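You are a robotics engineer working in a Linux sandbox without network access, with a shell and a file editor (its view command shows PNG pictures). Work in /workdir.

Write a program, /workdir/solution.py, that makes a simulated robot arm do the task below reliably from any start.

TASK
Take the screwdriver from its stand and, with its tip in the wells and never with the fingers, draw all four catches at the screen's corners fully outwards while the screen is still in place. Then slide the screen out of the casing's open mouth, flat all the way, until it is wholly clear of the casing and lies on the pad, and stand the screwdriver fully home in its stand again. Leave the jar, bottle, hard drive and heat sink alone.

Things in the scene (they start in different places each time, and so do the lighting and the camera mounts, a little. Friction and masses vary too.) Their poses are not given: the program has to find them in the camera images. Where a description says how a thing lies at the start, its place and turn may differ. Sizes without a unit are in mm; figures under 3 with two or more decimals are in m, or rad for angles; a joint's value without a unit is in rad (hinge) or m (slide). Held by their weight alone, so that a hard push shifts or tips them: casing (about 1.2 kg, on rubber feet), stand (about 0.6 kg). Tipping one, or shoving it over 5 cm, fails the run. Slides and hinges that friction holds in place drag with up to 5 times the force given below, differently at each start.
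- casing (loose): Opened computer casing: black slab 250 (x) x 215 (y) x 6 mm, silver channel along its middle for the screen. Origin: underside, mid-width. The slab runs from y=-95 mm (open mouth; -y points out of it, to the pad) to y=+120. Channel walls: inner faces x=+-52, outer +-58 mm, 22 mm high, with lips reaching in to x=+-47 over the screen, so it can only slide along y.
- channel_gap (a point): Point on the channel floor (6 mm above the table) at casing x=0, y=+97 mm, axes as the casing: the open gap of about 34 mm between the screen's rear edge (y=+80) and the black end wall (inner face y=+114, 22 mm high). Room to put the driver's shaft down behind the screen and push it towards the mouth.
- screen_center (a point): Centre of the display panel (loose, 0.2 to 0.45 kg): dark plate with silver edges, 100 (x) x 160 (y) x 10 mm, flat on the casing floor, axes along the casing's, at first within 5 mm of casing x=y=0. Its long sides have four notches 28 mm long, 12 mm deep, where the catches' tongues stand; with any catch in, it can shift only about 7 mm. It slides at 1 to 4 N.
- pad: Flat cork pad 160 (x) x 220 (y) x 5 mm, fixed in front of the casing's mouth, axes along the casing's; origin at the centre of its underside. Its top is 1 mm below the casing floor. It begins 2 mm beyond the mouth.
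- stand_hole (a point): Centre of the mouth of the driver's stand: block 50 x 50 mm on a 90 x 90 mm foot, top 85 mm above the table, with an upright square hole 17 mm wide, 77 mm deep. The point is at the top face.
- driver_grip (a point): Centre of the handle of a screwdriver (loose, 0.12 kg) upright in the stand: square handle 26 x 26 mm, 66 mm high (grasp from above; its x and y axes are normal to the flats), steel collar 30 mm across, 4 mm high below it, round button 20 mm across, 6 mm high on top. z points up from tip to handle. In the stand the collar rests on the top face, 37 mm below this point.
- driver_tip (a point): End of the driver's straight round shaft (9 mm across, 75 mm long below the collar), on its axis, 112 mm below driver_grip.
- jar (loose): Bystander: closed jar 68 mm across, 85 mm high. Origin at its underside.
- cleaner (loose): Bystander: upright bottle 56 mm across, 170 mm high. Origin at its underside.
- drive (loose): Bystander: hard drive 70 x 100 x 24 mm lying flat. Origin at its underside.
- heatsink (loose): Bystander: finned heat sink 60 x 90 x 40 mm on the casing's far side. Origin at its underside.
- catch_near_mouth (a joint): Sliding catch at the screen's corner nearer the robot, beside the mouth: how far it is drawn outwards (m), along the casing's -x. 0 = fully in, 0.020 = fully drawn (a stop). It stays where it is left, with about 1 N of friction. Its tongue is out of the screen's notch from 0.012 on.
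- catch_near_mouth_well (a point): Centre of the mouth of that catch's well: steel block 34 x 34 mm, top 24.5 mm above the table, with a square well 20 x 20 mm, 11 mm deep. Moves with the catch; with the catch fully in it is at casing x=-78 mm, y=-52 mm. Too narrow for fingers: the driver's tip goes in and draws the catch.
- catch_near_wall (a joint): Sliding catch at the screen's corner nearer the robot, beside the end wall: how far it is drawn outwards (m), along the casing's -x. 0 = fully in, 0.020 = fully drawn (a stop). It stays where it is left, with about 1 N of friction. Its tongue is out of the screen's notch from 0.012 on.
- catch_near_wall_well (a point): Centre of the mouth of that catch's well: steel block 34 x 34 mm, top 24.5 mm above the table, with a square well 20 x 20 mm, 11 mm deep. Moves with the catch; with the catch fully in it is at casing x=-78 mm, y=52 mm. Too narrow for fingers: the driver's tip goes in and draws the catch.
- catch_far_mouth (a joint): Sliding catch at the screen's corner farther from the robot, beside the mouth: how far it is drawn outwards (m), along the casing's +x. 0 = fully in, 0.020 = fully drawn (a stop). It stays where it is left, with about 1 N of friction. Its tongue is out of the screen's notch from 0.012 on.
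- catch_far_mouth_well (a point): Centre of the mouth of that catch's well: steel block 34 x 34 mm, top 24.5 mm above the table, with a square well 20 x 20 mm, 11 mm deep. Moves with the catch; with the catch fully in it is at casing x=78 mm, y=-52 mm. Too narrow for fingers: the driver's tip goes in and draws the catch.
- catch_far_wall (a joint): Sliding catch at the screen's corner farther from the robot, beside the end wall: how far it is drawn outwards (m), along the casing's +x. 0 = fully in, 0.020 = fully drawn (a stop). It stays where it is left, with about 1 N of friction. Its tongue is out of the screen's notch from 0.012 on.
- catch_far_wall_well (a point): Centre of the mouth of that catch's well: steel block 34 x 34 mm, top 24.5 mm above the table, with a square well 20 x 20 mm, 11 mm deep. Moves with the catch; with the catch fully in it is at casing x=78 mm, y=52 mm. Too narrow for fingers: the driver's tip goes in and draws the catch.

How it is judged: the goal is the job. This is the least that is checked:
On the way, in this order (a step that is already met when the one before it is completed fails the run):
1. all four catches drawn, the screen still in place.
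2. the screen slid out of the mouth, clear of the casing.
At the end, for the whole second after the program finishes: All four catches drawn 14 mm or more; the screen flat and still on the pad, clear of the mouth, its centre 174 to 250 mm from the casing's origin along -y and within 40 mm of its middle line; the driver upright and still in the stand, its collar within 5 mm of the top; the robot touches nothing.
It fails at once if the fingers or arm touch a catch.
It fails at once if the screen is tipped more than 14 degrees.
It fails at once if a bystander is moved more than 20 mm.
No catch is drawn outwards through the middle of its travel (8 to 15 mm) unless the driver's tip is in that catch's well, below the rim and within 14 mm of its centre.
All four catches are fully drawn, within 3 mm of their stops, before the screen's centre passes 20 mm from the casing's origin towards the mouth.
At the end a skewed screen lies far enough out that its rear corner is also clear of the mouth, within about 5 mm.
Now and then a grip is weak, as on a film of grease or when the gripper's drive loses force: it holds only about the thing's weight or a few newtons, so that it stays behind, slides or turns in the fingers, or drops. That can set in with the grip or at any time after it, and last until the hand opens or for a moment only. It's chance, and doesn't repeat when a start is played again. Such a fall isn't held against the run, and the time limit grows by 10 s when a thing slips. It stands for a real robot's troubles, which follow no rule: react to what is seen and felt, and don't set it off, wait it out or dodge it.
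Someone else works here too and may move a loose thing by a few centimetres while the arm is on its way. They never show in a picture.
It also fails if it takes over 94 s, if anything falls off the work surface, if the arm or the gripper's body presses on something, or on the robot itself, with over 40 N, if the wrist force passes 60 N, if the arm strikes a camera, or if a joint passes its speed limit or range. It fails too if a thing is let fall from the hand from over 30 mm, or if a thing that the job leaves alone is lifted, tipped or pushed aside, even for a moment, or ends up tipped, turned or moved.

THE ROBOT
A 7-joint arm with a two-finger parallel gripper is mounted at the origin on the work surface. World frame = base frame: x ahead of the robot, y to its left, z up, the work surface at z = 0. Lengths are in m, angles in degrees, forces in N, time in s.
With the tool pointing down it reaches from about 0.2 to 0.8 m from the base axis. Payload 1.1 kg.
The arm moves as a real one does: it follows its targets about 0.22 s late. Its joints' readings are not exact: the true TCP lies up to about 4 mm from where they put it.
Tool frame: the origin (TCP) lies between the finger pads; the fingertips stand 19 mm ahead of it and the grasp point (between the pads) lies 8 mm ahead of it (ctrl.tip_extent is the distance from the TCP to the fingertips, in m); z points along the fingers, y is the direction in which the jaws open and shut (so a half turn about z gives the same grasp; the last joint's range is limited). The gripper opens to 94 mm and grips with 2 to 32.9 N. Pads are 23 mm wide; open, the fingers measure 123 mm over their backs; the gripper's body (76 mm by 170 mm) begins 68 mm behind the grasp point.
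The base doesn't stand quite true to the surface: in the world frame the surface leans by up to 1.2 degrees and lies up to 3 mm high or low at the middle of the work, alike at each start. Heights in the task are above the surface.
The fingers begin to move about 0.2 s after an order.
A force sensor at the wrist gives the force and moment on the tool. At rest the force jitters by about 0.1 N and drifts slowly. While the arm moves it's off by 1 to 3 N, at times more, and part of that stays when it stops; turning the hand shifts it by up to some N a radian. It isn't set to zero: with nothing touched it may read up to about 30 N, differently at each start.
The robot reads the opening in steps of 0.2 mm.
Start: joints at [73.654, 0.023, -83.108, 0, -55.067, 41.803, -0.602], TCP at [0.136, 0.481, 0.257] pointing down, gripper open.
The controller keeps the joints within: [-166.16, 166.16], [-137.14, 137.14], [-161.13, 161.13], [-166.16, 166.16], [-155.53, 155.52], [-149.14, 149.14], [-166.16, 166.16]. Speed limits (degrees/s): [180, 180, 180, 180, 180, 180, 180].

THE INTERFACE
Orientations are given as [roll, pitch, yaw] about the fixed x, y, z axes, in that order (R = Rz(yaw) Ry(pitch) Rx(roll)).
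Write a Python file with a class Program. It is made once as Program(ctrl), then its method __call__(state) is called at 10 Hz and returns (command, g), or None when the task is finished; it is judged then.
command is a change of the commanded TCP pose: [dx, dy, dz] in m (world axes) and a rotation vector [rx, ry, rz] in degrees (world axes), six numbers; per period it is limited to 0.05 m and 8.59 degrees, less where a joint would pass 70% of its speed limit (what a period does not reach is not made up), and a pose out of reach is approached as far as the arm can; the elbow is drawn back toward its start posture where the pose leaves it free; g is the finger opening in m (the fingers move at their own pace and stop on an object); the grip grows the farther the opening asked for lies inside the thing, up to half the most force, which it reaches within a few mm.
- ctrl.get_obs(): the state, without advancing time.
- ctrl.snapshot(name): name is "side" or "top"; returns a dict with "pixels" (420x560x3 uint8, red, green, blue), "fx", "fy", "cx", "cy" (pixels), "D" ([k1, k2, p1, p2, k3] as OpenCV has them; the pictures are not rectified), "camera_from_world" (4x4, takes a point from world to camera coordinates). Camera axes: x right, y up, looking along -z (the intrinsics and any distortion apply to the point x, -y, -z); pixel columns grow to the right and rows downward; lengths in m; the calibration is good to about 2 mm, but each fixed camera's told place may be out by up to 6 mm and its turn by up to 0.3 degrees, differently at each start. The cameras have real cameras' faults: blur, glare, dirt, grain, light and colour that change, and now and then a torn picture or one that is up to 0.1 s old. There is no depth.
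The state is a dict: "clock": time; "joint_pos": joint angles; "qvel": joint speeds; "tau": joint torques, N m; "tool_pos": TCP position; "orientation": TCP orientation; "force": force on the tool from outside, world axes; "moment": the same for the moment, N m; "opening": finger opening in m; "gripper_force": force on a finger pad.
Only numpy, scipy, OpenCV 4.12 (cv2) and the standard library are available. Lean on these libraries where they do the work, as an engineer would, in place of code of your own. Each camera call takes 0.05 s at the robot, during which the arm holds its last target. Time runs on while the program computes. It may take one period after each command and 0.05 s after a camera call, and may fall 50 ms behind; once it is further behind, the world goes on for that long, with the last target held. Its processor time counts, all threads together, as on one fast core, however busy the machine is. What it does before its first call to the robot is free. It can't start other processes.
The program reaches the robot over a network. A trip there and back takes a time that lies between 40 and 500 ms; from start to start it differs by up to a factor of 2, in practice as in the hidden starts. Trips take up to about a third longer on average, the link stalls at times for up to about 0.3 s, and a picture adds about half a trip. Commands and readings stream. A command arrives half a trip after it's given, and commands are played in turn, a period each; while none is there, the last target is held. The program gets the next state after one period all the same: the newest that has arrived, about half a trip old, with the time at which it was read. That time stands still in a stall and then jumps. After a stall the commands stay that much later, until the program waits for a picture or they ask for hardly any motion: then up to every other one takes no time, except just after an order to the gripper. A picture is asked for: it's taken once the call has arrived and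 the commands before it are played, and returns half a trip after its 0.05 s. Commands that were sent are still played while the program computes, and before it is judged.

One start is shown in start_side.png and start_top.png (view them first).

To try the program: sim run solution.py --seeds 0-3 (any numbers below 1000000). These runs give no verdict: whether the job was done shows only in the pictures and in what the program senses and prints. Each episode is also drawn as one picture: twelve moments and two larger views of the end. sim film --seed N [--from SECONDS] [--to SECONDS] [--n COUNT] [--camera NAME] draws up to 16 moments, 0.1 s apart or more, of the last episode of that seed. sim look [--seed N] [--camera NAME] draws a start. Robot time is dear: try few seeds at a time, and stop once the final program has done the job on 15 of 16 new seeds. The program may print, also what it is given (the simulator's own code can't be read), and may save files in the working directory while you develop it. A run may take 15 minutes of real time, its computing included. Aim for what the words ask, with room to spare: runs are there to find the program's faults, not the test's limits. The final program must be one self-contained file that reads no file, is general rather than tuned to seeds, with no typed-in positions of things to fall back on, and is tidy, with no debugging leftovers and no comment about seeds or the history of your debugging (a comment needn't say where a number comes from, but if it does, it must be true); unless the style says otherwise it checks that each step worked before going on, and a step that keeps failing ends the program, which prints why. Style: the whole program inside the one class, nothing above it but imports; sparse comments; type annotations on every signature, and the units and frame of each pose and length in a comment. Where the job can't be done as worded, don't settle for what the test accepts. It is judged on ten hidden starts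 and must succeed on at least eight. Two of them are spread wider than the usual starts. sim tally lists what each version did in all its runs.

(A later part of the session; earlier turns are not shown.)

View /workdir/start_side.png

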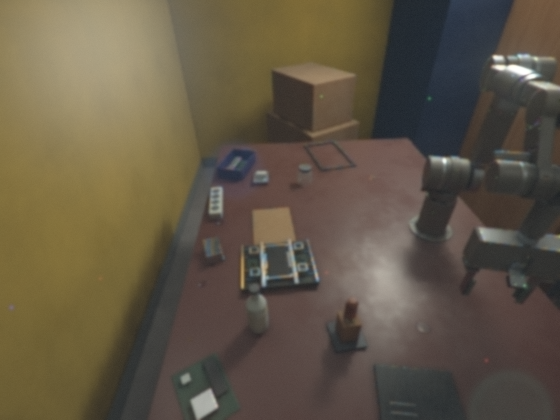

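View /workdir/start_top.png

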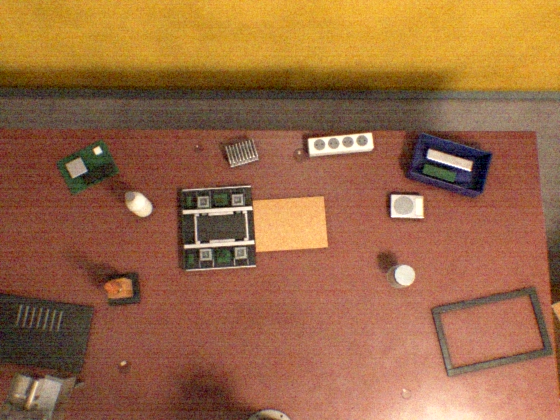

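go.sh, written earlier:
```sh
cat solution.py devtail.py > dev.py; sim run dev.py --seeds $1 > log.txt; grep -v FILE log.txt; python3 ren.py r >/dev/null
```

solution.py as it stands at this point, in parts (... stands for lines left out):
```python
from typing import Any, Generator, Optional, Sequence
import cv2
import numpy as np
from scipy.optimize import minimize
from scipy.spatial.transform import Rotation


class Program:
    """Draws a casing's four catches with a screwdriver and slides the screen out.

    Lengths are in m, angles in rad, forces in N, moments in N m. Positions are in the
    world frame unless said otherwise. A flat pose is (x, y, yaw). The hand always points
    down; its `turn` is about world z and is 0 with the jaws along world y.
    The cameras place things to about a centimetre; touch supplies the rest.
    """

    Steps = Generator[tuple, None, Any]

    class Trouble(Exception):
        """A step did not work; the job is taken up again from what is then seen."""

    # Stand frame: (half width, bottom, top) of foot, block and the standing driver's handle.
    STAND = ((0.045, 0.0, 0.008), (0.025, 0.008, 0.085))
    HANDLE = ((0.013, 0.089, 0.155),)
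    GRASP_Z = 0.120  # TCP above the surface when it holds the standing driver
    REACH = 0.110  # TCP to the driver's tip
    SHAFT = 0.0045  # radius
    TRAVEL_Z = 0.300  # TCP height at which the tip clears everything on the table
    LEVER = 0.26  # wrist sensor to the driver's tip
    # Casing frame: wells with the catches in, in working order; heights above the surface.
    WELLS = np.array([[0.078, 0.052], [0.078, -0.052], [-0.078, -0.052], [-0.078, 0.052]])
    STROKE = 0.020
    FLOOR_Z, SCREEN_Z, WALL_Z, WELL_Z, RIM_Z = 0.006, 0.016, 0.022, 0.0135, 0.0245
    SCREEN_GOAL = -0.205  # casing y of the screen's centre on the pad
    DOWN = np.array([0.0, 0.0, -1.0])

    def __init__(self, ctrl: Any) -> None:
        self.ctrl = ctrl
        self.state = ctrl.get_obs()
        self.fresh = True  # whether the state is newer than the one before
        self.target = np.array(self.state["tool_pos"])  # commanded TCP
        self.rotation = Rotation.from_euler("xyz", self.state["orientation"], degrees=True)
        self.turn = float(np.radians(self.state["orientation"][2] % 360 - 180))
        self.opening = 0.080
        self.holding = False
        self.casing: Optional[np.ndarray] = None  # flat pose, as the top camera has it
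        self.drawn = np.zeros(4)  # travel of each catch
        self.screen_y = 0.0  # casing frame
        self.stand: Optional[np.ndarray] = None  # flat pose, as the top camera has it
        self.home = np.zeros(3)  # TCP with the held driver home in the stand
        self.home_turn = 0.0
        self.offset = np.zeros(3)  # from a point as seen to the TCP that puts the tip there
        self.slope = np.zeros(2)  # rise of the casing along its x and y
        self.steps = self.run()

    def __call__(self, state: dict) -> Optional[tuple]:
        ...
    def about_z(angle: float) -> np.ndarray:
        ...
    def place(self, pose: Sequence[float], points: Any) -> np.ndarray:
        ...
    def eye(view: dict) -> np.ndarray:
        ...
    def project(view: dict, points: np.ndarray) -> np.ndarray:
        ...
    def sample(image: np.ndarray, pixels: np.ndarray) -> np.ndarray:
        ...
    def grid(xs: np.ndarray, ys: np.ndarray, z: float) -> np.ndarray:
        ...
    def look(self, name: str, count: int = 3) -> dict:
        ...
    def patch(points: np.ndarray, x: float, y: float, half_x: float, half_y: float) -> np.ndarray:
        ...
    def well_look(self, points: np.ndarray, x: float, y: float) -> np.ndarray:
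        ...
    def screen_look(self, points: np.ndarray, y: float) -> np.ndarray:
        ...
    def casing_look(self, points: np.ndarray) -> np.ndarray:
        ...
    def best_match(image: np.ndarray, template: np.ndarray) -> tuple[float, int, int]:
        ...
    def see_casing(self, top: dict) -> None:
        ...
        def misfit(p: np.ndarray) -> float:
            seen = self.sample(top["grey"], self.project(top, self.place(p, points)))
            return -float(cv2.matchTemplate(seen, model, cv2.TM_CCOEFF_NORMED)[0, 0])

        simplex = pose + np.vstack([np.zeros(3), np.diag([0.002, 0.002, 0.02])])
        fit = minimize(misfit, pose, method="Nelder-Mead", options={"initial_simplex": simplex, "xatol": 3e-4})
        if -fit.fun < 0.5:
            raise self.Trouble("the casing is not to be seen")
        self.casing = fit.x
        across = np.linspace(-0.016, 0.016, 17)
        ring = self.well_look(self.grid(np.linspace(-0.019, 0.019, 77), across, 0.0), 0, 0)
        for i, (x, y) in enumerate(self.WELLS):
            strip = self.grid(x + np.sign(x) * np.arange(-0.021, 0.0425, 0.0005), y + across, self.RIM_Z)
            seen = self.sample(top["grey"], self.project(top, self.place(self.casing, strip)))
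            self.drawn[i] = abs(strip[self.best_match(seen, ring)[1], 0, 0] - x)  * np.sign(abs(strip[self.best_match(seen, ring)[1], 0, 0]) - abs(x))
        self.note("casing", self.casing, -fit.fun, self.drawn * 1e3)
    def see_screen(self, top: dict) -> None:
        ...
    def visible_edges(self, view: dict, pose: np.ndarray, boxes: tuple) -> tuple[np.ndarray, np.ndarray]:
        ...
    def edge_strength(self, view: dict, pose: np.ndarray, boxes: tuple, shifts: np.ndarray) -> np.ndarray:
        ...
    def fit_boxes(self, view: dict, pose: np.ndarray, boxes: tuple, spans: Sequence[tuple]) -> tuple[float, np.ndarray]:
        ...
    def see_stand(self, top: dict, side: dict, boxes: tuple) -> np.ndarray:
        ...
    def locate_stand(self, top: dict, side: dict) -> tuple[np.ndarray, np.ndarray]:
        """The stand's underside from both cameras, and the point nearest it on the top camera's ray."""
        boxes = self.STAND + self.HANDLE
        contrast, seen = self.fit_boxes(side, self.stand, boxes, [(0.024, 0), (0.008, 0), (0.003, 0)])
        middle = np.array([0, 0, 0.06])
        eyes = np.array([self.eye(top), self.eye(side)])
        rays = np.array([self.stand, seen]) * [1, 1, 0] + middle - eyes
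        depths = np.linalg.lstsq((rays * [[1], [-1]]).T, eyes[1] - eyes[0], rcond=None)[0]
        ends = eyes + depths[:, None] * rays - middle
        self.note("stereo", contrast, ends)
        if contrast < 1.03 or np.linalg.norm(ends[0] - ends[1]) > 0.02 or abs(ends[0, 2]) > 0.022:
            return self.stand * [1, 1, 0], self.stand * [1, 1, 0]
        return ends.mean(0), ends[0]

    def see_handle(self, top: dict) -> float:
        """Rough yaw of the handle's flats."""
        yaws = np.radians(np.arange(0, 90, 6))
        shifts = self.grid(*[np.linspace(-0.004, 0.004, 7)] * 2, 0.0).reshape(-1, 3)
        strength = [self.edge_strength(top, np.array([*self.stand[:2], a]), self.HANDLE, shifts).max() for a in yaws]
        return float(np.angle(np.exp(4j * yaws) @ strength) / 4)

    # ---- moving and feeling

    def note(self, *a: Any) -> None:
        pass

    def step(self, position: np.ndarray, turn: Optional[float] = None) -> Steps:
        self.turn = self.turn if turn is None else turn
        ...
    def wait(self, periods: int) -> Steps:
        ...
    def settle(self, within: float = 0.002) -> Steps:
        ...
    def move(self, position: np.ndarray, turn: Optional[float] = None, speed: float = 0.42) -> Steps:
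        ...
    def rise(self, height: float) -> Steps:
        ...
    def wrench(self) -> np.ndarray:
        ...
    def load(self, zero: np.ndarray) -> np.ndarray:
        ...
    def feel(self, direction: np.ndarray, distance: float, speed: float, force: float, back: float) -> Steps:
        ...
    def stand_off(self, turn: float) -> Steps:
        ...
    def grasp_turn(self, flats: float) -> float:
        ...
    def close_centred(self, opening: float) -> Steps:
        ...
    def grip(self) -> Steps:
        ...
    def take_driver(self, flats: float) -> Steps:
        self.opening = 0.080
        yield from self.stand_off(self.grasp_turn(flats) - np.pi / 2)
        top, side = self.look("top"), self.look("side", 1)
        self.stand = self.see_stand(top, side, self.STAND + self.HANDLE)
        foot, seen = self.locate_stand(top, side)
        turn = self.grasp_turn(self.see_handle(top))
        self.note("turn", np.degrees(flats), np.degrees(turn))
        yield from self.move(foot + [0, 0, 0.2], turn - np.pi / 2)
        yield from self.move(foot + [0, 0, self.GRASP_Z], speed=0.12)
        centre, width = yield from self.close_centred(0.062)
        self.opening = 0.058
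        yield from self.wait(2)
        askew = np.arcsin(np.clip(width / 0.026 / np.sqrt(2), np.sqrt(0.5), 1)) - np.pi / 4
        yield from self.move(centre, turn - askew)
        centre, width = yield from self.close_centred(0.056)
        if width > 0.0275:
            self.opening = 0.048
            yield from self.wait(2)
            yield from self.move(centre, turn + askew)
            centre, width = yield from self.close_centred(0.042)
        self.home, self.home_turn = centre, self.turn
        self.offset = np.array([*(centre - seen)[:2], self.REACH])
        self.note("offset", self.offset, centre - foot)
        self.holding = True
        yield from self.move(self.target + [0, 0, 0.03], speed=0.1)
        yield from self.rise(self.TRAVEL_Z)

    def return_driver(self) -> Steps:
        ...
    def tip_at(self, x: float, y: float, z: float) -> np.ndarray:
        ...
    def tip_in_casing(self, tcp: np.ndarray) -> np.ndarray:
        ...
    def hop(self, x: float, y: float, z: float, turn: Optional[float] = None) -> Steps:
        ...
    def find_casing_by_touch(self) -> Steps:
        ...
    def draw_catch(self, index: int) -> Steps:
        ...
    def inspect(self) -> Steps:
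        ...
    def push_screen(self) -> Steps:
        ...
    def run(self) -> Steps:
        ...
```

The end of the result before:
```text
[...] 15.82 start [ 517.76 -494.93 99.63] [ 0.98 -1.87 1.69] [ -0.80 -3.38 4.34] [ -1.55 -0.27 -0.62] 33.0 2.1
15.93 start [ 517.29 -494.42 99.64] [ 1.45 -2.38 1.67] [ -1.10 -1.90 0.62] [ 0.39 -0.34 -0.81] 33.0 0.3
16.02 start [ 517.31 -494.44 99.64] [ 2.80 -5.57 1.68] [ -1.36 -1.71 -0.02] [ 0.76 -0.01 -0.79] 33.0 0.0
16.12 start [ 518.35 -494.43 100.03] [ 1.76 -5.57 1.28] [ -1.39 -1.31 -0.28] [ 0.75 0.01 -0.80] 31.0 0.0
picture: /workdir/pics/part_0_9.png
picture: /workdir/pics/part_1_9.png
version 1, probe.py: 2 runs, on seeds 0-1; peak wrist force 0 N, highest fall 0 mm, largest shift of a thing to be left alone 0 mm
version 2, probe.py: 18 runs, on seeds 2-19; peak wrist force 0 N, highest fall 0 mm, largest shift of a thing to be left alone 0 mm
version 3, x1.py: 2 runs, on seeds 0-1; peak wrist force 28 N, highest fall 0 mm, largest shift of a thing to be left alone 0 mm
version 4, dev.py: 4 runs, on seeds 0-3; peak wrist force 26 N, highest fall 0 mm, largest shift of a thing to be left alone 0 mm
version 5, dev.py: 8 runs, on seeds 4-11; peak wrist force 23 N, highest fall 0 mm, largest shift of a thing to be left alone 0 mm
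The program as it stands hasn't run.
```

```bash
cd /workdir; python3 - <<'E'
s=open('solution.py').read()
head=s[:s.index("    # ---- moving and feeling")]
head=head.replace('''    GRASP_Z = 0.120  # TCP above the surface when it holds the standing driver
    REACH = 0.110  # TCP to the driver's tip
''','''    GRASP_Z = 0.124  # TCP above the surface when it holds the standing driver
    PADS = 0.008  # TCP to the middle of the pads
    REACH = 0.106  # middle of the pads to the driver's tip
    SHAFT_LENGTH = 0.075
''').replace('''    LEVER = 0.26  # wrist sensor to the driver's tip
''','''    LEVER = 0.26  # wrist sensor to the driver's tip
    STIFFNESS = 2500.0  # N/m, of the tip sideways
''').replace('''    down; its `turn` is about world z and is 0 with the jaws along world y.
''','''    down unless it has a `lean`, which is about the jaws' axis; its `turn` is about
    world z and is 0 with the jaws along world y.
''').replace("The hand always points","The hand points")
head=head.replace('''        self.opening = 0.080
        self.holding = False
''','''        self.lean = 0.0
        self.opening = 0.080
        self.holding = False
        self.slipped = False  # the grip has given way since it was taken
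        self.tilt, self.reach = 0.0, self.REACH  # the driver in the hand; tilt is about the jaws' axis
''').replace('''        self.offset = np.zeros(3)  # from a point as seen to the TCP that puts the tip there
''','''        self.first_offset = np.zeros(3)  # the offset as found at the stand
        self.offset = np.zeros(3)  # from a point as seen to the TCP that puts the tip there
''')
head=head.replace('''            self.drawn[i] = abs(strip[self.best_match(seen, ring)[1], 0, 0] - x)  * np.sign(abs(strip[self.best_match(seen, ring)[1], 0, 0]) - abs(x))
''','''            self.drawn[i] = abs(strip[self.best_match(seen, ring)[1], 0, 0]) - abs(x)
''')
a=head.index('''        if contrast < 1.03 or'''); b=head.index("    def see_handle")
head=head[:a]+'''        if contrast < 1.03 or np.linalg.norm(ends[0] - ends[1]) > 0.02 or abs(ends[0, 2]) > 0.03:
            return self.stand * [1, 1, 0], self.stand * [1, 1, 0]
        # The measured height is about as uncertain as the surface's lean, so it is only partly trusted.
        ends -= 0.4 * ends[0, 2] * rays[0] / rays[0, 2]
        return ends.mean(0), ends[0]

    def stand_moved(self, side: dict) -> bool:
        """Whether the stand has shifted since an earlier picture from the side."""
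        corners = self.project(side, self.place(self.stand, [[-0.045, 0, 0], [0.045, 0, 0], [0, 0, 0.025]]))
        half = int(np.linalg.norm(corners[1] - corners[0]) * 0.6)
        before = cv2.getRectSubPix(side["colour"][..., 2], (2 * half + 1, 2 * half + 1), tuple(corners[2]))
        now = cv2.getRectSubPix(self.look("side", 1)["colour"][..., 2], (2 * half + 31, 2 * half + 31), tuple(corners[2]))
        score, row, col = self.best_match(now, before)
        self.note("stand shift", score, row - half - 15, col - half - 15)
        return np.hypot(row - half - 15, col - half - 15) > 1.5

'''+head[b:]
body='''    def driver_stands(self, top: dict, side: dict) -> bool:
        contrasts = [self.fit_boxes(top, self.stand, boxes, [(0.002, 0)])[0] for boxes in (self.STAND + self.HANDLE, self.STAND)]
        self.note("stands", np.array(contrasts))
        return True

    def see_held_driver(self, side: dict) -> None:
        """Updates the driver's tilt and reach from its shaft, a thin line that differs from both its sides."""
        across = self.about_z(self.turn)[:, 0]
        pads = self.state["tool_pos"] + self.PADS * self.DOWN
        tilts, shifts, lengths = np.radians(np.arange(-50, 50.1, 1)), np.arange(-0.015, 0.0151, 0.0015), np.arange(0, 0.17, 0.003)
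        axes = np.outer(np.sin(tilts), across) + np.outer(np.cos(tilts), self.DOWN)
        points = pads + axes[:, None, None] * lengths[:, None] + (shifts[:, None] * across)[:, None]
        pixels = self.project(side, points).reshape(-1, len(lengths), 2)
        along = pixels[:, -1:] - pixels[:, :1]
        normal = 3 * along[..., ::-1] * [1, -1] / np.linalg.norm(along, axis=-1, keepdims=True)
        middle, left, right = (self.sample(side["colour"], pixels + k * normal) for k in (0, -1, 1))
        line = np.sqrt(np.maximum(((middle - left) * (middle - right)).sum(-1), 0))
        total = np.cumsum(line, axis=1)
        shaft, beyond = 23, 6  # samples along the shaft and past its tip
        tips = np.arange(shaft, len(lengths) - beyond)
        score = 2 * total[:, tips] - total[:, tips - shaft] - total[:, tips + beyond]
        pose, tip = np.unravel_index(score.argmax(), score.shape)
        self.note("held", score.max() / shaft, np.degrees(tilts[pose // len(shifts)]), shifts[pose % len(shifts)], lengths[tips[tip]])
        self.tilt, self.reach = tilts[pose // len(shifts)], lengths[tips[tip]]

    # ---- moving and feeling

    def note(self, *a: Any) -> None:
        pass

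    def step(self, position: np.ndarray) -> Steps:
        """One period: commands a TCP with the present turn, lean and opening, and watches the grip."""
        rotation = Rotation.from_euler("ZY", [self.turn, self.lean]) * Rotation.from_euler("y", np.pi)
        command = np.r_[position - self.target, (rotation * self.rotation.inv()).as_rotvec(degrees=True)]
        self.target, self.rotation = np.array(position), rotation
        yield command, self.opening
        if self.holding and self.state["opening"] < 0.017:
            self.holding = False
            raise self.Trouble("the driver left the fingers")
        if self.holding and self.state["gripper_force"] < 8:
            self.give_way("the grip lost its force")

    def give_way(self, why: str) -> None:
        if not self.slipped:
            self.slipped = True
            raise self.Trouble(why)

    def wait(self, periods: int) -> Steps:
        for _ in range(periods):
            yield from self.step(self.target)

    def settle(self, within: float = 0.002) -> Steps:
        for _ in range(12):
            before = self.state["tool_pos"]
            yield from self.wait(1)
            now = self.state["tool_pos"]
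            still = np.linalg.norm(now - before) < within / 3 and abs(self.state["qvel"][-1]) < 1.5
            if self.fresh and still and np.linalg.norm(now - self.target) < within:
                return

    def move(self, position: np.ndarray, turn: Optional[float] = None, lean: Optional[float] = None,
             speed: float = 0.42) -> Steps:
        """Straight line with a trapezoid speed profile, within what the joints can follow."""
        start, angles = self.target, np.array([self.turn, self.lean])
        shift = position - start
        swing = np.array([self.turn if turn is None else turn, self.lean if lean is None else lean]) - angles
        line = start + np.outer(np.linspace(0, 1, 11), shift)
        base = 10 * np.diff(np.arctan2(line[:, 1], line[:, 0]))
        length, angle = np.linalg.norm(shift), abs(swing[0]) + 1.5 * abs(swing[1])
        cruise = max(length / speed, angle / 1.45, abs(base).max() / 1.6, abs(base - swing[0]).max() / 1.9, 0.01)
        ramp = max(length / 1.2, angle / 6.0, 1e-4) / cruise
        if ramp > cruise:
            ramp = cruise = np.sqrt(ramp * cruise)
        periods = int(np.ceil(10 * (cruise + ramp)))
        times = (np.arange(periods) + 0.5) / periods * (cruise + ramp)
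        shares = np.cumsum(np.minimum(np.minimum(times, times[::-1]), ramp))
        for share in shares / shares[-1]:
            self.turn, self.lean = angles + share * swing
            yield from self.step(start + share * shift)

    def rise(self, height: float) -> Steps:
        if self.target[2] < height:
            yield from self.move(np.array([*self.target[:2], height]))

    def wrench(self) -> np.ndarray:
        return np.r_[self.state["force"], self.state["moment"]]

    def load(self, zero: np.ndarray) -> np.ndarray:
        """Force on the tip; sideways it is read from the moment, which is far quieter."""
        change = self.wrench() - zero
        return np.array([-change[4] / self.LEVER, change[3] / self.LEVER, change[2]])

    def feel(self, direction: np.ndarray, distance: float, speed: float, force: float, back: float) -> Steps:
        """Advances until resisted, then backs off; gives the TCP at the touch, or None."""
        start, zero, gone, idle = self.target, self.wrench(), 0.0, 0
        while idle < 8:
            ahead = (self.target - self.state["tool_pos"]) @ direction
            if gone == distance and ahead < 0.002:
                break
            if gone < distance and self.fresh and ahead < 0.004 + 0.35 * speed:
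                gone, idle = min(distance, gone + speed / 10), 0
            elif self.fresh:
                idle += 1
            yield from self.step(start + gone * direction)
            resisted = -self.load(zero) @ direction
            if resisted > force:
                touch = self.state["tool_pos"].copy()
                if not direction[2]:
                    touch -= direction * min(resisted / self.STIFFNESS, speed / 10)
                yield from self.step(start + ((touch - start) @ direction - back) * direction)
                return touch
        return None

    def touch_down(self, distance: float, back: float) -> Steps:
        """Lowers the tip on to something; gives the TCP there, or None. Notices a driver that slides."""
        touch = yield from self.feel(self.DOWN, distance, 0.025, 1.6, back)
        if touch is None:
            return None
        lowest = min(touch[2], self.state["tool_pos"][2])
        for _ in range(2):
            yield from self.wait(1)
            lowest = min(lowest, self.state["tool_pos"][2])
        if touch[2] - lowest > 0.003:
            self.note("slid", touch[2] - lowest)
            touch[2] = lowest
            self.give_way("the driver slides in the fingers")
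        return touch

    # ---- the driver and its stand

    def look_at_stand(self, turn: float, boxes: tuple) -> Steps:
        """Finds the stand from beside it, where the arm hides it from neither camera; gives both pictures."""
        yield from self.rise(self.TRAVEL_Z if self.holding else 0.25)
        yield from self.move(np.array([self.stand[0] - 0.15, self.stand[1] * 0.9, self.target[2]]), turn, 0.0)
        yield from self.wait(1)
        top, side = self.look("top"), self.look("side", 1)
        stand = self.see_stand(top, side, boxes)
        self.note("moved", stand - self.stand)
        self.home, self.stand = self.home + (stand - self.stand) * [1, 1, 0], stand
        return top, side

    def grasp_turn(self, flats: float) -> float:
        """The turn square to the handle that leaves the last joint room for a quarter turn back."""
        wanted = np.arctan2(self.stand[1], self.stand[0]) + np.pi / 4
        return flats + np.round((wanted - flats) / (np.pi / 2)) * np.pi / 2

    def close(self) -> Steps:
        """Shuts the fingers hard; gives the width gripped."""
        self.opening = 0.01
        yield from self.wait(2)
        for _ in range(12):
            before = self.state["opening"]
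            yield from self.wait(1)
            if self.fresh and abs(self.state["opening"] - before) < 0.0005 and before < 0.039:
                break
        if not 0.022 < self.state["opening"] < 0.039:
            raise self.Trouble("the fingers did not close on the handle")
        return self.state["opening"]

    def close_centred(self, opening: float) -> Steps:
        """Closes on the standing handle, giving way to whichever finger meets it first.

        Gives the width gripped and the shift from the hand to where the handle stood.
        """
        jaw = self.about_z(self.turn)[:, 1]
        self.opening = opening
        yield from self.settle(0.0015)
        zero = self.wrench()
        yield from self.wait(1)
        zero = (zero + self.wrench()) / 2
        touches, shifts = [], 0  # (opening, side) while one finger keeps pushing
        for _ in range(40):
            if self.state["gripper_force"] > 4 or self.state["opening"] < 0.0275:
                break
            self.opening = max(self.opening - 0.003 * self.fresh, 0.01)
            yield from self.wait(1)
            push = self.load(zero) @ jaw
            if not self.fresh or self.state["gripper_force"] > 4:
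                continue
            if abs(push) < 0.1 or touches and touches[0][1] * push < 0:
                touches = []
                continue
            touches.append((self.state["opening"], np.sign(push)))
            if self.state["opening"] > 0.031 and (len(touches) > 1 or abs(push) > 0.5) and shifts < 2:
                met, side = touches[0]
                self.note("met", met, push)
                self.opening = 0.033 if met < 0.04 else 0.036
                yield from self.step(self.target + jaw * side * (met - 0.026) / 2)
                yield from self.wait(2)
                yield from self.settle(0.003)
                touches, shifts = [], shifts + 1
        width = yield from self.close()
        rest = touches[0][1] * np.clip((touches[0][0] - width) / 2, 0, 0.003) if touches else 0.0
        self.note("close", width, rest, self.load(zero))
        return width, jaw * rest

    def take_driver(self, flats: float) -> Steps:
        """Centres the hand on the handle along one pair of flats, then grips it by the other."""
        self.note("mark", "take")
        self.opening = 0.080
        top, side = yield from self.look_at_stand(self.grasp_turn(flats) - np.pi / 2, self.STAND + self.HANDLE)
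        if not self.driver_stands(top, side):
            raise self.Trouble("the driver is not in its stand")
        foot, seen = self.locate_stand(top, side)
        turn = self.grasp_turn(self.see_handle(top))
        yield from self.move(foot + [0, 0, 0.2], turn - np.pi / 2)
        yield from self.wait(2)
        if self.stand_moved(side):
            raise self.Trouble("the stand was moved")
        if (yield from self.feel(self.DOWN, 0.2 - self.GRASP_Z, 0.06, 3.5, 0.02)) is not None:
            raise self.Trouble("the hand met something above the stand")
        width, rest = yield from self.close_centred(0.062)
        self.opening = 0.058
        yield from self.wait(2)
        askew = np.arcsin(np.clip(width / 0.026 / np.sqrt(2), np.sqrt(0.5), 1)) - np.pi / 4
        askew *= width > 0.0275
        yield from self.move(self.target, turn - askew)
        width, more = yield from self.close_centred(0.056)
        if width > 0.028 and askew:
            self.opening = 0.048
            yield from self.wait(2)
            yield from self.move(self.target, turn + askew)
            width, more = yield from self.close_centred(0.044)
        self.home, self.home_turn = self.target + rest + more, self.turn
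        self.first_offset = np.array([*(self.home - seen)[:2], self.REACH + self.PADS])
        self.note("offset", self.first_offset, self.home - foot)
        yield from self.lift_driver()

    def lift_driver(self) -> Steps:
        self.holding, self.slipped, self.tilt, self.reach = True, False, 0.0, self.REACH
        yield from self.move(self.target + [0, 0, 0.03], speed=0.1)
        yield from self.rise(self.TRAVEL_Z)

    def seat_driver(self) -> Steps:
        """Stands the held driver in its stand and opens the hand, leaning it if the driver is askew."""
        self.note("mark", "seat")
        _, side = yield from self.look_at_stand(self.home_turn, self.STAND)
        lean = self.tilt if abs(self.tilt) > 0.06 else 0.0
        axes = self.about_z(self.home_turn)
        extra = self.reach - self.REACH if self.slipped or abs(self.reach - self.REACH) > 0.02 else 0.0
        home = self.home + axes @ [self.PADS * np.sin(lean), 0, self.PADS * (np.cos(lean) - 1) + extra]
        rim = home[2] + self.SHAFT_LENGTH  # TCP height with the tip level with the stand's top
        clear = 0.018 if self.slipped or extra else 0.008
        yield from self.move(np.array([*home[:2], rim + 0.035]), lean=lean)
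        spots = [(0, 0), (5, 0), (-5, 0), (0, 5), (0, -5), (10, 0), (-10, 0), (6, 6), (-6, -6), (6, -6), (-6, 6), (15, 0), (-15, 0)]
        for spot in spots:
            above = np.array([*home[:2], rim + clear]) + axes[:, :2] @ spot / 1000
            yield from self.move(above)
            yield from self.settle()
            if self.stand_moved(side):
                raise self.Trouble("the stand was moved")
            touch = yield from self.touch_down(2 * clear + 0.004, 0.008)
            self.note("hole", spot, None if touch is None else touch[2] - rim)
            if touch is None:
                break
            rim, clear = touch[2], 0.006
        else:
            raise self.Trouble("the stand's hole was not found")
        depth = self.target[2] - (rim - self.SHAFT_LENGTH)
        touch = yield from self.feel(self.DOWN, depth - clear, 0.06, 3.0, 0.0)
        if touch is None:
            touch = yield from self.feel(self.DOWN, clear + 0.025, 0.02, 1.6, 0.0)
        self.note("seat", None if touch is None else touch - home)
        if touch is None or touch[2] > rim - self.SHAFT_LENGTH + 0.025:
            raise self.Trouble("the driver does not go home in its stand")
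        self.holding, self.opening = False, 0.062
        self.home = self.home + axes[:, :2] @ spot / 1000 * (not self.slipped and not lean)
        yield from self.wait(4)

    def renew_grip(self) -> Steps:
        yield from self.seat_driver()
        self.note("mark", "renew")
        yield from self.move(self.home, lean=0.0)
        yield from self.close_centred(0.048)
        yield from self.lift_driver()

    # ---- working on the casing

    def tip_at(self, x: float, y: float, z: float) -> np.ndarray:
        """The TCP that puts the tip at a point of the casing frame."""
        return self.place(self.casing, [x, y, z + self.slope @ [x, y]]) + self.offset

    def tip_in_casing(self, tcp: np.ndarray) -> np.ndarray:
        point = (tcp - self.offset - [*self.casing[:2], 0]) @ self.about_z(self.casing[2])
        return point - [0, 0, self.slope @ point[:2]]

    def hop(self, x: float, y: float, z: float, turn: Optional[float] = None) -> Steps:
        """Takes the tip over the casing's walls to a point of the casing frame."""
        over = self.RIM_Z + 0.014
        here = self.tip_in_casing(self.target)
        if here[2] < over:
            yield from self.move(self.tip_at(here[0], here[1], over))
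        yield from self.move(self.tip_at(x, y, max(over, z)), turn)
        free = self.state["force"][2]
        yield from self.move(self.tip_at(x, y, z))
        yield from self.settle()
        if self.state["force"][2] > free + 4:
            raise self.Trouble("the tip came down too early")

    def find_casing_by_touch(self) -> Steps:
        """Sets the offset from the tip's touches on the channel, the end wall and a lip."""
        axes = self.about_z(self.casing[2])
        self.note("mark", "cal")
        self.offset = self.first_offset + [0, 0, max(self.reach - self.REACH, 0)]
        yield from self.move(self.tip_at(0.01, 0.05, 0.14), self.casing[2] + np.pi / 2)
        yield from self.move(self.tip_at(0.01, 0.05, 0.06))
        yield from self.hop(0.01, 0.05, self.SCREEN_Z + 0.017)
        touch = yield from self.touch_down(0.05, 0.014)
        if touch is None:
            raise self.Trouble("the tip did not meet the screen")
        self.offset[2] += self.tip_in_casing(touch)[2] - self.SCREEN_Z
        self.note("z", self.offset)
        for _ in range(3):
            yield from self.move(self.tip_at(0.028, 0.099, self.WALL_Z + 0.007))
            yield from self.settle(0.003)
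            touch = yield from self.touch_down(0.0195, 0.012)
            if touch is None:
                break
            on_wall = self.tip_in_casing(touch)[2] > (self.SCREEN_Z + self.WALL_Z) / 2
            self.note("gap missed", self.tip_in_casing(touch))
            self.offset += axes @ ([-0.008, -0.01, 0] if on_wall else [0, 0.01, 0])
        else:
            raise self.Trouble("the gap behind the screen was not found")
        for axis, face in ((1, 0.114), (0, 0.047)):
            touch = yield from self.feel(axes[:, axis], 0.027, 0.011, 0.4, 0.009)
            if touch is None:
                raise self.Trouble("the tip did not meet the channel's wall")
            error = self.tip_in_casing(touch)[axis] - (face - self.SHAFT)
            self.offset += axes[:, axis] * error
            self.note("wall", axis, error)
            yield from self.wait(4)

    def draw_catch(self, index: int) -> Steps:
        """Gives the casing-frame point at which the tip met the well's floor."""
        x, y = self.WELLS[index]
        outwards = np.sign(x) * self.about_z(self.casing[2])[:, 0]
        x += np.sign(x) * self.drawn[index]
        self.note("mark", "in%d" % index)
        for dx, dy in ((0, 0), (0, -0.006), (0, 0.006)):
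            yield from self.hop(x + dx, y + dy, self.RIM_Z + 0.007)
            zero = self.wrench()
            touch = yield from self.touch_down(0.025, 0.005)
            if touch is None:
                raise self.Trouble("the tip met nothing at a well")
            floor = self.tip_in_casing(touch)
            self.note("well", index, dx, dy, floor)
            if floor[2] < (self.WELL_Z + self.RIM_Z) / 2:
                break
        else:
            raise self.Trouble("the tip does not go into a well")
        self.offset += self.about_z(self.casing[2]) @ [dx, dy, 0]
        self.note("mark", "pull%d" % index)
        start = np.array([*self.target[:2], touch[2]])
        stop = self.STROKE - self.drawn[index] + 0.010 - self.SHAFT  # the tip's travel to the catch's stop
        gone, height, pause, drags = 0.0, 0.0025, 0, []
        for _ in range(50):
            force = -self.load(zero) @ outwards
            travel = (self.state["tool_pos"] - start) @ outwards - force / self.STIFFNESS
            if self.state["opening"] > 0.032 or travel > stop + 0.002 or force > 10:
                break
            if travel > stop - 0.003 and force > np.median(drags[-3:] or [3.0]) + 1.3:
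                break
            if height > 0 and force > 2.8 and 0.004 < travel < stop - 0.005:
                height, pause = -0.0035, 4  # bearing down keeps a stiff catch from dragging the casing along
            if 0.007 < travel < stop - 0.003 and not pause:
                drags.append(force)
            gone += 0 if pause or not self.fresh else 0.0025 if gone < stop - 0.002 else 0.001
            pause = max(pause - 1, 0)
            yield from self.step(start + gone * outwards + [0, 0, height])
        self.note("pulled", height < 0, np.median(drags or [0]), force, travel - stop, self.load(zero)[2])
        pried = self.state["opening"] > 0.032
        self.casing[:2] += outwards[:2] * max(travel - stop, 0)
        yield from self.step(start + (travel - 0.0055) * outwards + [0, 0, 0.003])
        yield from self.wait(2)
        if pried:
            self.give_way("the driver turns in the fingers")
        self.drawn[index] = self.STROKE
        return floor

    def draw_catches(self) -> Steps:
        yield from self.find_casing_by_touch()
        floors = []
        for index in np.flatnonzero(self.drawn < self.STROKE - 0.002):
            floors.append((yield from self.draw_catch(index)))
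        if len(floors) == 4:
            x, y, z = np.transpose(floors)
            plane = np.linalg.lstsq(np.c_[x, y, np.ones(4)], z - self.WELL_Z, rcond=None)[0]
            self.slope = np.clip(self.slope + plane[:2], -0.025, 0.025)
            self.offset[2] += plane[2]
            self.note("plane", plane)

    def push_screen(self) -> Steps:
        self.note("mark", "push")
        y = behind = self.screen_y + 0.097
        yield from self.hop(0, y, self.RIM_Z + 0.005, self.casing[2])
        zero = self.wrench()
        touch = yield from self.touch_down(0.04, 0.005)
        if touch is None or self.tip_in_casing(touch)[2] > self.SCREEN_Z - 0.003:
            raise self.Trouble("the tip does not go down behind the screen")
        height = self.tip_in_casing(touch)[2] + 0.0035
        self.note("floor", self.tip_in_casing(touch))
        inwards = self.about_z(self.casing[2])[:, 1]
        end = self.SCREEN_GOAL + 0.080 + self.SHAFT
        while y > end:
            y = max(end, y - self.fresh * (0.003 if y > behind - 0.03 else 0.007))
            yield from self.step(self.tip_at(0, y, height))
            if self.state["opening"] > 0.032:
                self.give_way("the driver turns in the fingers")
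            if self.load(zero) @ inwards > 7.5:
                raise self.Trouble("the screen is stuck")
        yield from self.settle(0.004)
        yield from self.move(self.tip_at(0, end + 0.006, height))
        self.screen_y = self.SCREEN_GOAL

    def inspect(self) -> Steps:
        """Takes the hand out of the top camera's way; looks at the casing, the screen and the held driver."""
        self.note("mark", "inspect")
        near = abs(self.tip_in_casing(self.target)[:2]).max() < 0.14 and self.offset.any()
        yield from self.rise(0.19 if near else self.TRAVEL_Z)
        aside = np.array([max(self.casing[0] - 0.26, 0.26), self.casing[1] + 0.04, max(self.target[2], 0.23)])
        yield from self.move(aside, 0.0, 0.0)
        yield from self.wait(1)
        top = self.look("top")
        self.see_casing(top)
        self.see_screen(top)
        if self.holding:
            side = self.look("side")
            yield from self.wait(1)
            self.see_held_driver(side)

    # ---- the job

    def work(self, retry: int) -> Steps:
        """Does what remains of the job, given the number of troubles so far."""
        if self.stand is None:
            top, side = self.look("top"), self.look("side", 1)
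            self.see_casing(top)
            self.stand = self.see_stand(top, side, self.STAND + self.HANDLE)
            self.home_turn = self.see_handle(top)
        if self.holding:
            yield from self.inspect()
        if self.screen_y > self.SCREEN_GOAL + 0.02:
            located = self.holding and (self.drawn > self.STROKE - 0.002).all()
            if not self.holding:
                yield from self.take_driver(self.home_turn)
                self.see_casing(self.look("top"))
            elif self.slipped or abs(self.tilt) > 0.08 or retry > 1:
                yield from self.renew_grip()
            if (self.drawn < self.STROKE - 0.002).any():
                yield from self.draw_catches()
                yield from self.inspect()
                if (self.drawn < self.STROKE - 0.002).any():
                    raise self.Trouble("a catch is not fully drawn")
            yield from self.push_screen()
            yield from self.inspect()
            if self.screen_y > self.SCREEN_GOAL + 0.02:
                raise self.Trouble("the screen is not out on the pad")
        if self.holding:
            yield from self.seat_driver()
        top, side = yield from self.look_at_stand(self.turn, self.STAND + self.HANDLE)
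        if not self.driver_stands(top, side):
            raise self.Trouble("the driver is not in its stand")

    def run(self) -> Steps:
        for retry in range(5):
            try:
                yield from self.work(retry)
                print("Done.")
                return
            except self.Trouble as trouble:
                print(f"{self.state['clock']:.1f} s: {trouble}")
        print("Giving up: a step keeps failing.")
'''
open('solution.py','w').write(head+body)
E
bash go.sh 9,5,0 2>&1| grep -vE "well . 0 0|plane|floor|drawn,| turn "
```

```text
seed 9: ran (70.49 s, 0.31 s of it while the program computed)
  peaks (forces smoothed over 0.04 s; joint_speed as a share of its limit): {'wrist_N': 14.53, 'joint_speed': 0.49}
  printed:
    0.0 casing [0.6118 0.1029 0.1873] 0.8928 [1. 1. 3. 1.]
    0.0 stand [1.3469] [ 0.5222 -0.4932 -0.42  ]
    3.3 stand [1.2752 1.2766 1.1585 1.0758 1.1336 1.1425 1.1443 1.1443] [ 0.5218 -0.4942 -0.4   ]
    3.3 moved [-0.0003 -0.001   0.02  ]
    3.3 stands [1.2766 1.2796]
    3.3 stereo 1.1124 [[ 0.5241 -0.5    -0.0186] [ 0.5211 -0.4995 -0.0191]]
    5.0 stand shift 0.9992 0 0
    8.7 close 0.0259 -0.0006 [-0.7268  0.4873  1.093 ]
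    13.1 close 0.0259 -0.003 [0.1897 0.2503 0.5137]
    13.1 offset [-0.0025 -0.0026  0.114 ] [-0.001  -0.0029  0.124 ]
    14.3 casing [0.6119 0.103  0.1882] 0.8962 [1. 1. 3. 1.]
    19.6 z [-0.0025 -0.0026  0.1115]
    23.0 wall 1 -0.0009
    24.7 wall 0 -0.005
    29.8 pulled True 4.271 6.5978 -0.0018 9.7281
    35.1 pulled True 3.9874 5.9087 -0.0007 9.1409
    39.9 pulled False 0.9263 2.5447 -0.0012 -0.5092
    45.2 pulled False 1.5005 3.8676 -0.0008 -0.6098
    47.6 casing [0.612  0.103  0.1894] 0.8537 [20.  20.  19.5 19.5]
    47.6 screen 0.9213 [0.002 0.    0.016]
    48.4 held 0.0669 0.0 0.0015 0.111
    57.9 casing [0.6124 0.1014 0.1903] 0.8498 [20.  20.  19.5 19.5]
    57.9 screen 0.7919 [ 0.01  -0.202  0.016]
    58.7 held 0.0559 1.0 -0.0015 0.096
    61.1 stand [1.4693] [ 0.5238 -0.4943 -0.42  ]
    61.1 moved [ 0.002  -0.0002 -0.02  ]
    63.2 stand shift 0.995 0 0
    64.5 hole (0, 0) None
    66.7 seat [0.0004 0.0004 0.0013]
    68.7 stand [1.3425] [ 0.5238 -0.495  -0.42  ]
    68.7 moved [ 0.     -0.0007  0.    ]
    68.7 stands [1.3425 1.3104]
    Done.
seed 5: ran (93.31 s, 0.08 s of it while the program computed)
  peaks (forces smoothed over 0.04 s; joint_speed as a share of its limit): {'wrist_N': 19.24, 'joint_speed': 0.49}
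  printed:
    0.0 casing [ 0.5536  0.2266 -0.1577] 0.9153 [3.5 2.  1.5 1. ]
    0.0 stand [1.4361] [ 0.4702 -0.3882 -0.2533]
    3.3 stand [1.4273] [ 0.47   -0.3887 -0.2467]
    3.3 moved [-0.0002 -0.0005  0.0067]
    3.3 stands [1.4273 1.4456]
    3.3 stereo 1.1075 [[ 0.4708 -0.3909 -0.0087] [ 0.4731 -0.3913 -0.0084]]
    5.0 stand shift 0.9867 0 0
    8.8 close 0.0261 0.0 [ 0.1693 -0.2336  1.3359]
    12.7 close 0.0259 0.0 [0.1698 0.2762 0.396 ]
    12.7 offset [ 0.0011 -0.0002  0.114 ] [0.    0.    0.124]
    13.9 casing [ 0.5536  0.2267 -0.1578] 0.9224 [3.5 2.  1.5 1. ]
    19.2 z [ 0.0011 -0.0002  0.118 ]
    22.7 wall 1 -0.0004
    24.8 wall 0 -0.0009
    30.3 pulled True 4.2548 5.8635 -0.0015 7.9193
    35.5 pulled True 3.928 5.8626 -0.0006 8.4048
    40.5 pulled False 1.7715 3.5131 -0.0017 -0.3122
    45.8 pulled True 2.8244 5.1663 -0.0011 6.153
    48.0 casing [ 0.553   0.2267 -0.1551] 0.8948 [19.5 20.  19.5 20. ]
    48.0 screen 0.9545 [0.    0.    0.016]
    49.0 held 0.1227 -1.0 -0.0 0.108
    58.8 casing [ 0.5534  0.2284 -0.1544] 0.8904 [19.5 19.5 19.5 20. ]
    58.8 screen 0.7986 [ 0.008 -0.204  0.016]
    59.8 held 0.157 -2.0 -0.0 0.108
    62.3 stand [1.5112] [ 0.4687 -0.3877 -0.2333]
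    62.3 moved [-0.0013  0.001   0.0133]
    64.6 stand shift 0.9831 1 0
    65.7 slid 0.0053
    65.7 s: the driver slides in the fingers
    68.4 casing [ 0.5535  0.2284 -0.1537] 0.8911 [19.5 19.5 19.5 20. ]
    68.4 screen 0.7995 [ 0.008 -0.204  0.016]
    69.4 held 0.136 -16.0 0.015 0.075
    71.4 stand [1.5079] [ 0.4667 -0.3867 -0.2333]
    71.4 moved [-0.002  0.001  0.   ]
    73.7 stand shift 0.9037 0 1
    75.8 hole (0, 0) None
    76.6 seat [ 0.0022 -0.0013  0.0331]
    76.6 s: the driver does not go home in its stand
    79.5 casing [ 0.5535  0.2284 -0.1541] 0.891 [19.5 19.5 19.5 20. ]
    79.5 screen 0.7987 [ 0.008 -0.204  0.016]
    80.5 held 0.1177 -11.0 0.0015 0.108
    82.5 stand [1.5485] [ 0.4373 -0.3758 -0.2   ]
    82.5 moved [-0.0293  0.0108  0.0333]
    84.6 stand shift 0.9665 0 0
    86.7 hole (0, 0) None
    89.3 seat [ 0.0008 -0.0001 -0.0034]
    91.3 stand [1.459] [ 0.4373 -0.3758 -0.2   ]
    91.3 moved [0. 0. 0.]
    91.3 stands [1.459  1.4885]
    Done.
seed 0: ran (70.89 s, 0.08 s of it while the program computed)
  peaks (forces smoothed over 0.04 s; joint_speed as a share of its limit): {'wrist_N': 24.43, 'joint_speed': 0.52}
  printed:
    0.0 casing [ 0.5111  0.1685 -0.3431] 0.9236 [2.  1.5 3.5 3. ]
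    0.0 stand [1.4158] [ 0.5177 -0.4552 -0.52  ]
    3.3 stand [1.3515] [ 0.5172 -0.4552 -0.54  ]
    3.3 moved [-0.0005  0.     -0.02  ]
    3.3 stands [1.3515 1.3839]
    3.3 stereo 1.0747 [[ 0.5181 -0.4573 -0.0076] [ 0.5107 -0.4562 -0.0088]]
    4.8 stand shift 0.995 0 0
    8.7 close 0.0259 -0.0008 [-0.0016  0.1495  1.5556]
    12.9 close 0.0259 -0.003 [0.2206 0.3308 0.5843]
    12.9 offset [-0.0032 -0.0025  0.114 ] [ 0.0004 -0.0031  0.124 ]
    14.1 casing [ 0.5112  0.1684 -0.3427] 0.9385 [2.  1.5 3.5 3. ]
    19.4 z [-0.0032 -0.0025  0.1172]
    23.0 wall 1 -0.0026
    25.1 wall 0 -0.0012
    30.1 pulled False 1.1354 3.1469 -0.0003 0.8888
    35.1 pulled False 1.9701 4.3535 -0.0003 0.8984
    40.1 pulled False 2.1262 4.0202 -0.0012 -0.9486
    45.0 pulled False 1.5408 4.1636 -0.0008 -0.4056
    47.0 casing [ 0.5112  0.1685 -0.3422] 0.9171 [19.5 19.5 20.  20.5]
    47.0 screen 0.9406 [0.    0.002 0.016]
    48.0 held 0.0678 7.0 -0.012 0.102
    57.6 casing [ 0.5109  0.1674 -0.3426] 0.9137 [19.5 19.5 20.  20.5]
    57.6 screen 0.8559 [ 0.008 -0.204  0.016]
    58.5 held 0.0698 -1.0 -0.0015 0.114
    61.0 stand [1.5683] [ 0.5178 -0.4567 -0.4967]
    61.0 moved [ 0.0007 -0.0015  0.0433]
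    63.4 stand shift 0.9902 0 0
    64.7 hole (0, 0) None
    67.0 seat [0.0003 0.0002 0.0006]
    69.0 stand [1.3938] [ 0.5178 -0.4562 -0.51  ]
    69.0 moved [ 0.      0.0005 -0.0133]
    69.0 stands [1.3938 1.4399]
    Done.
3 run
```

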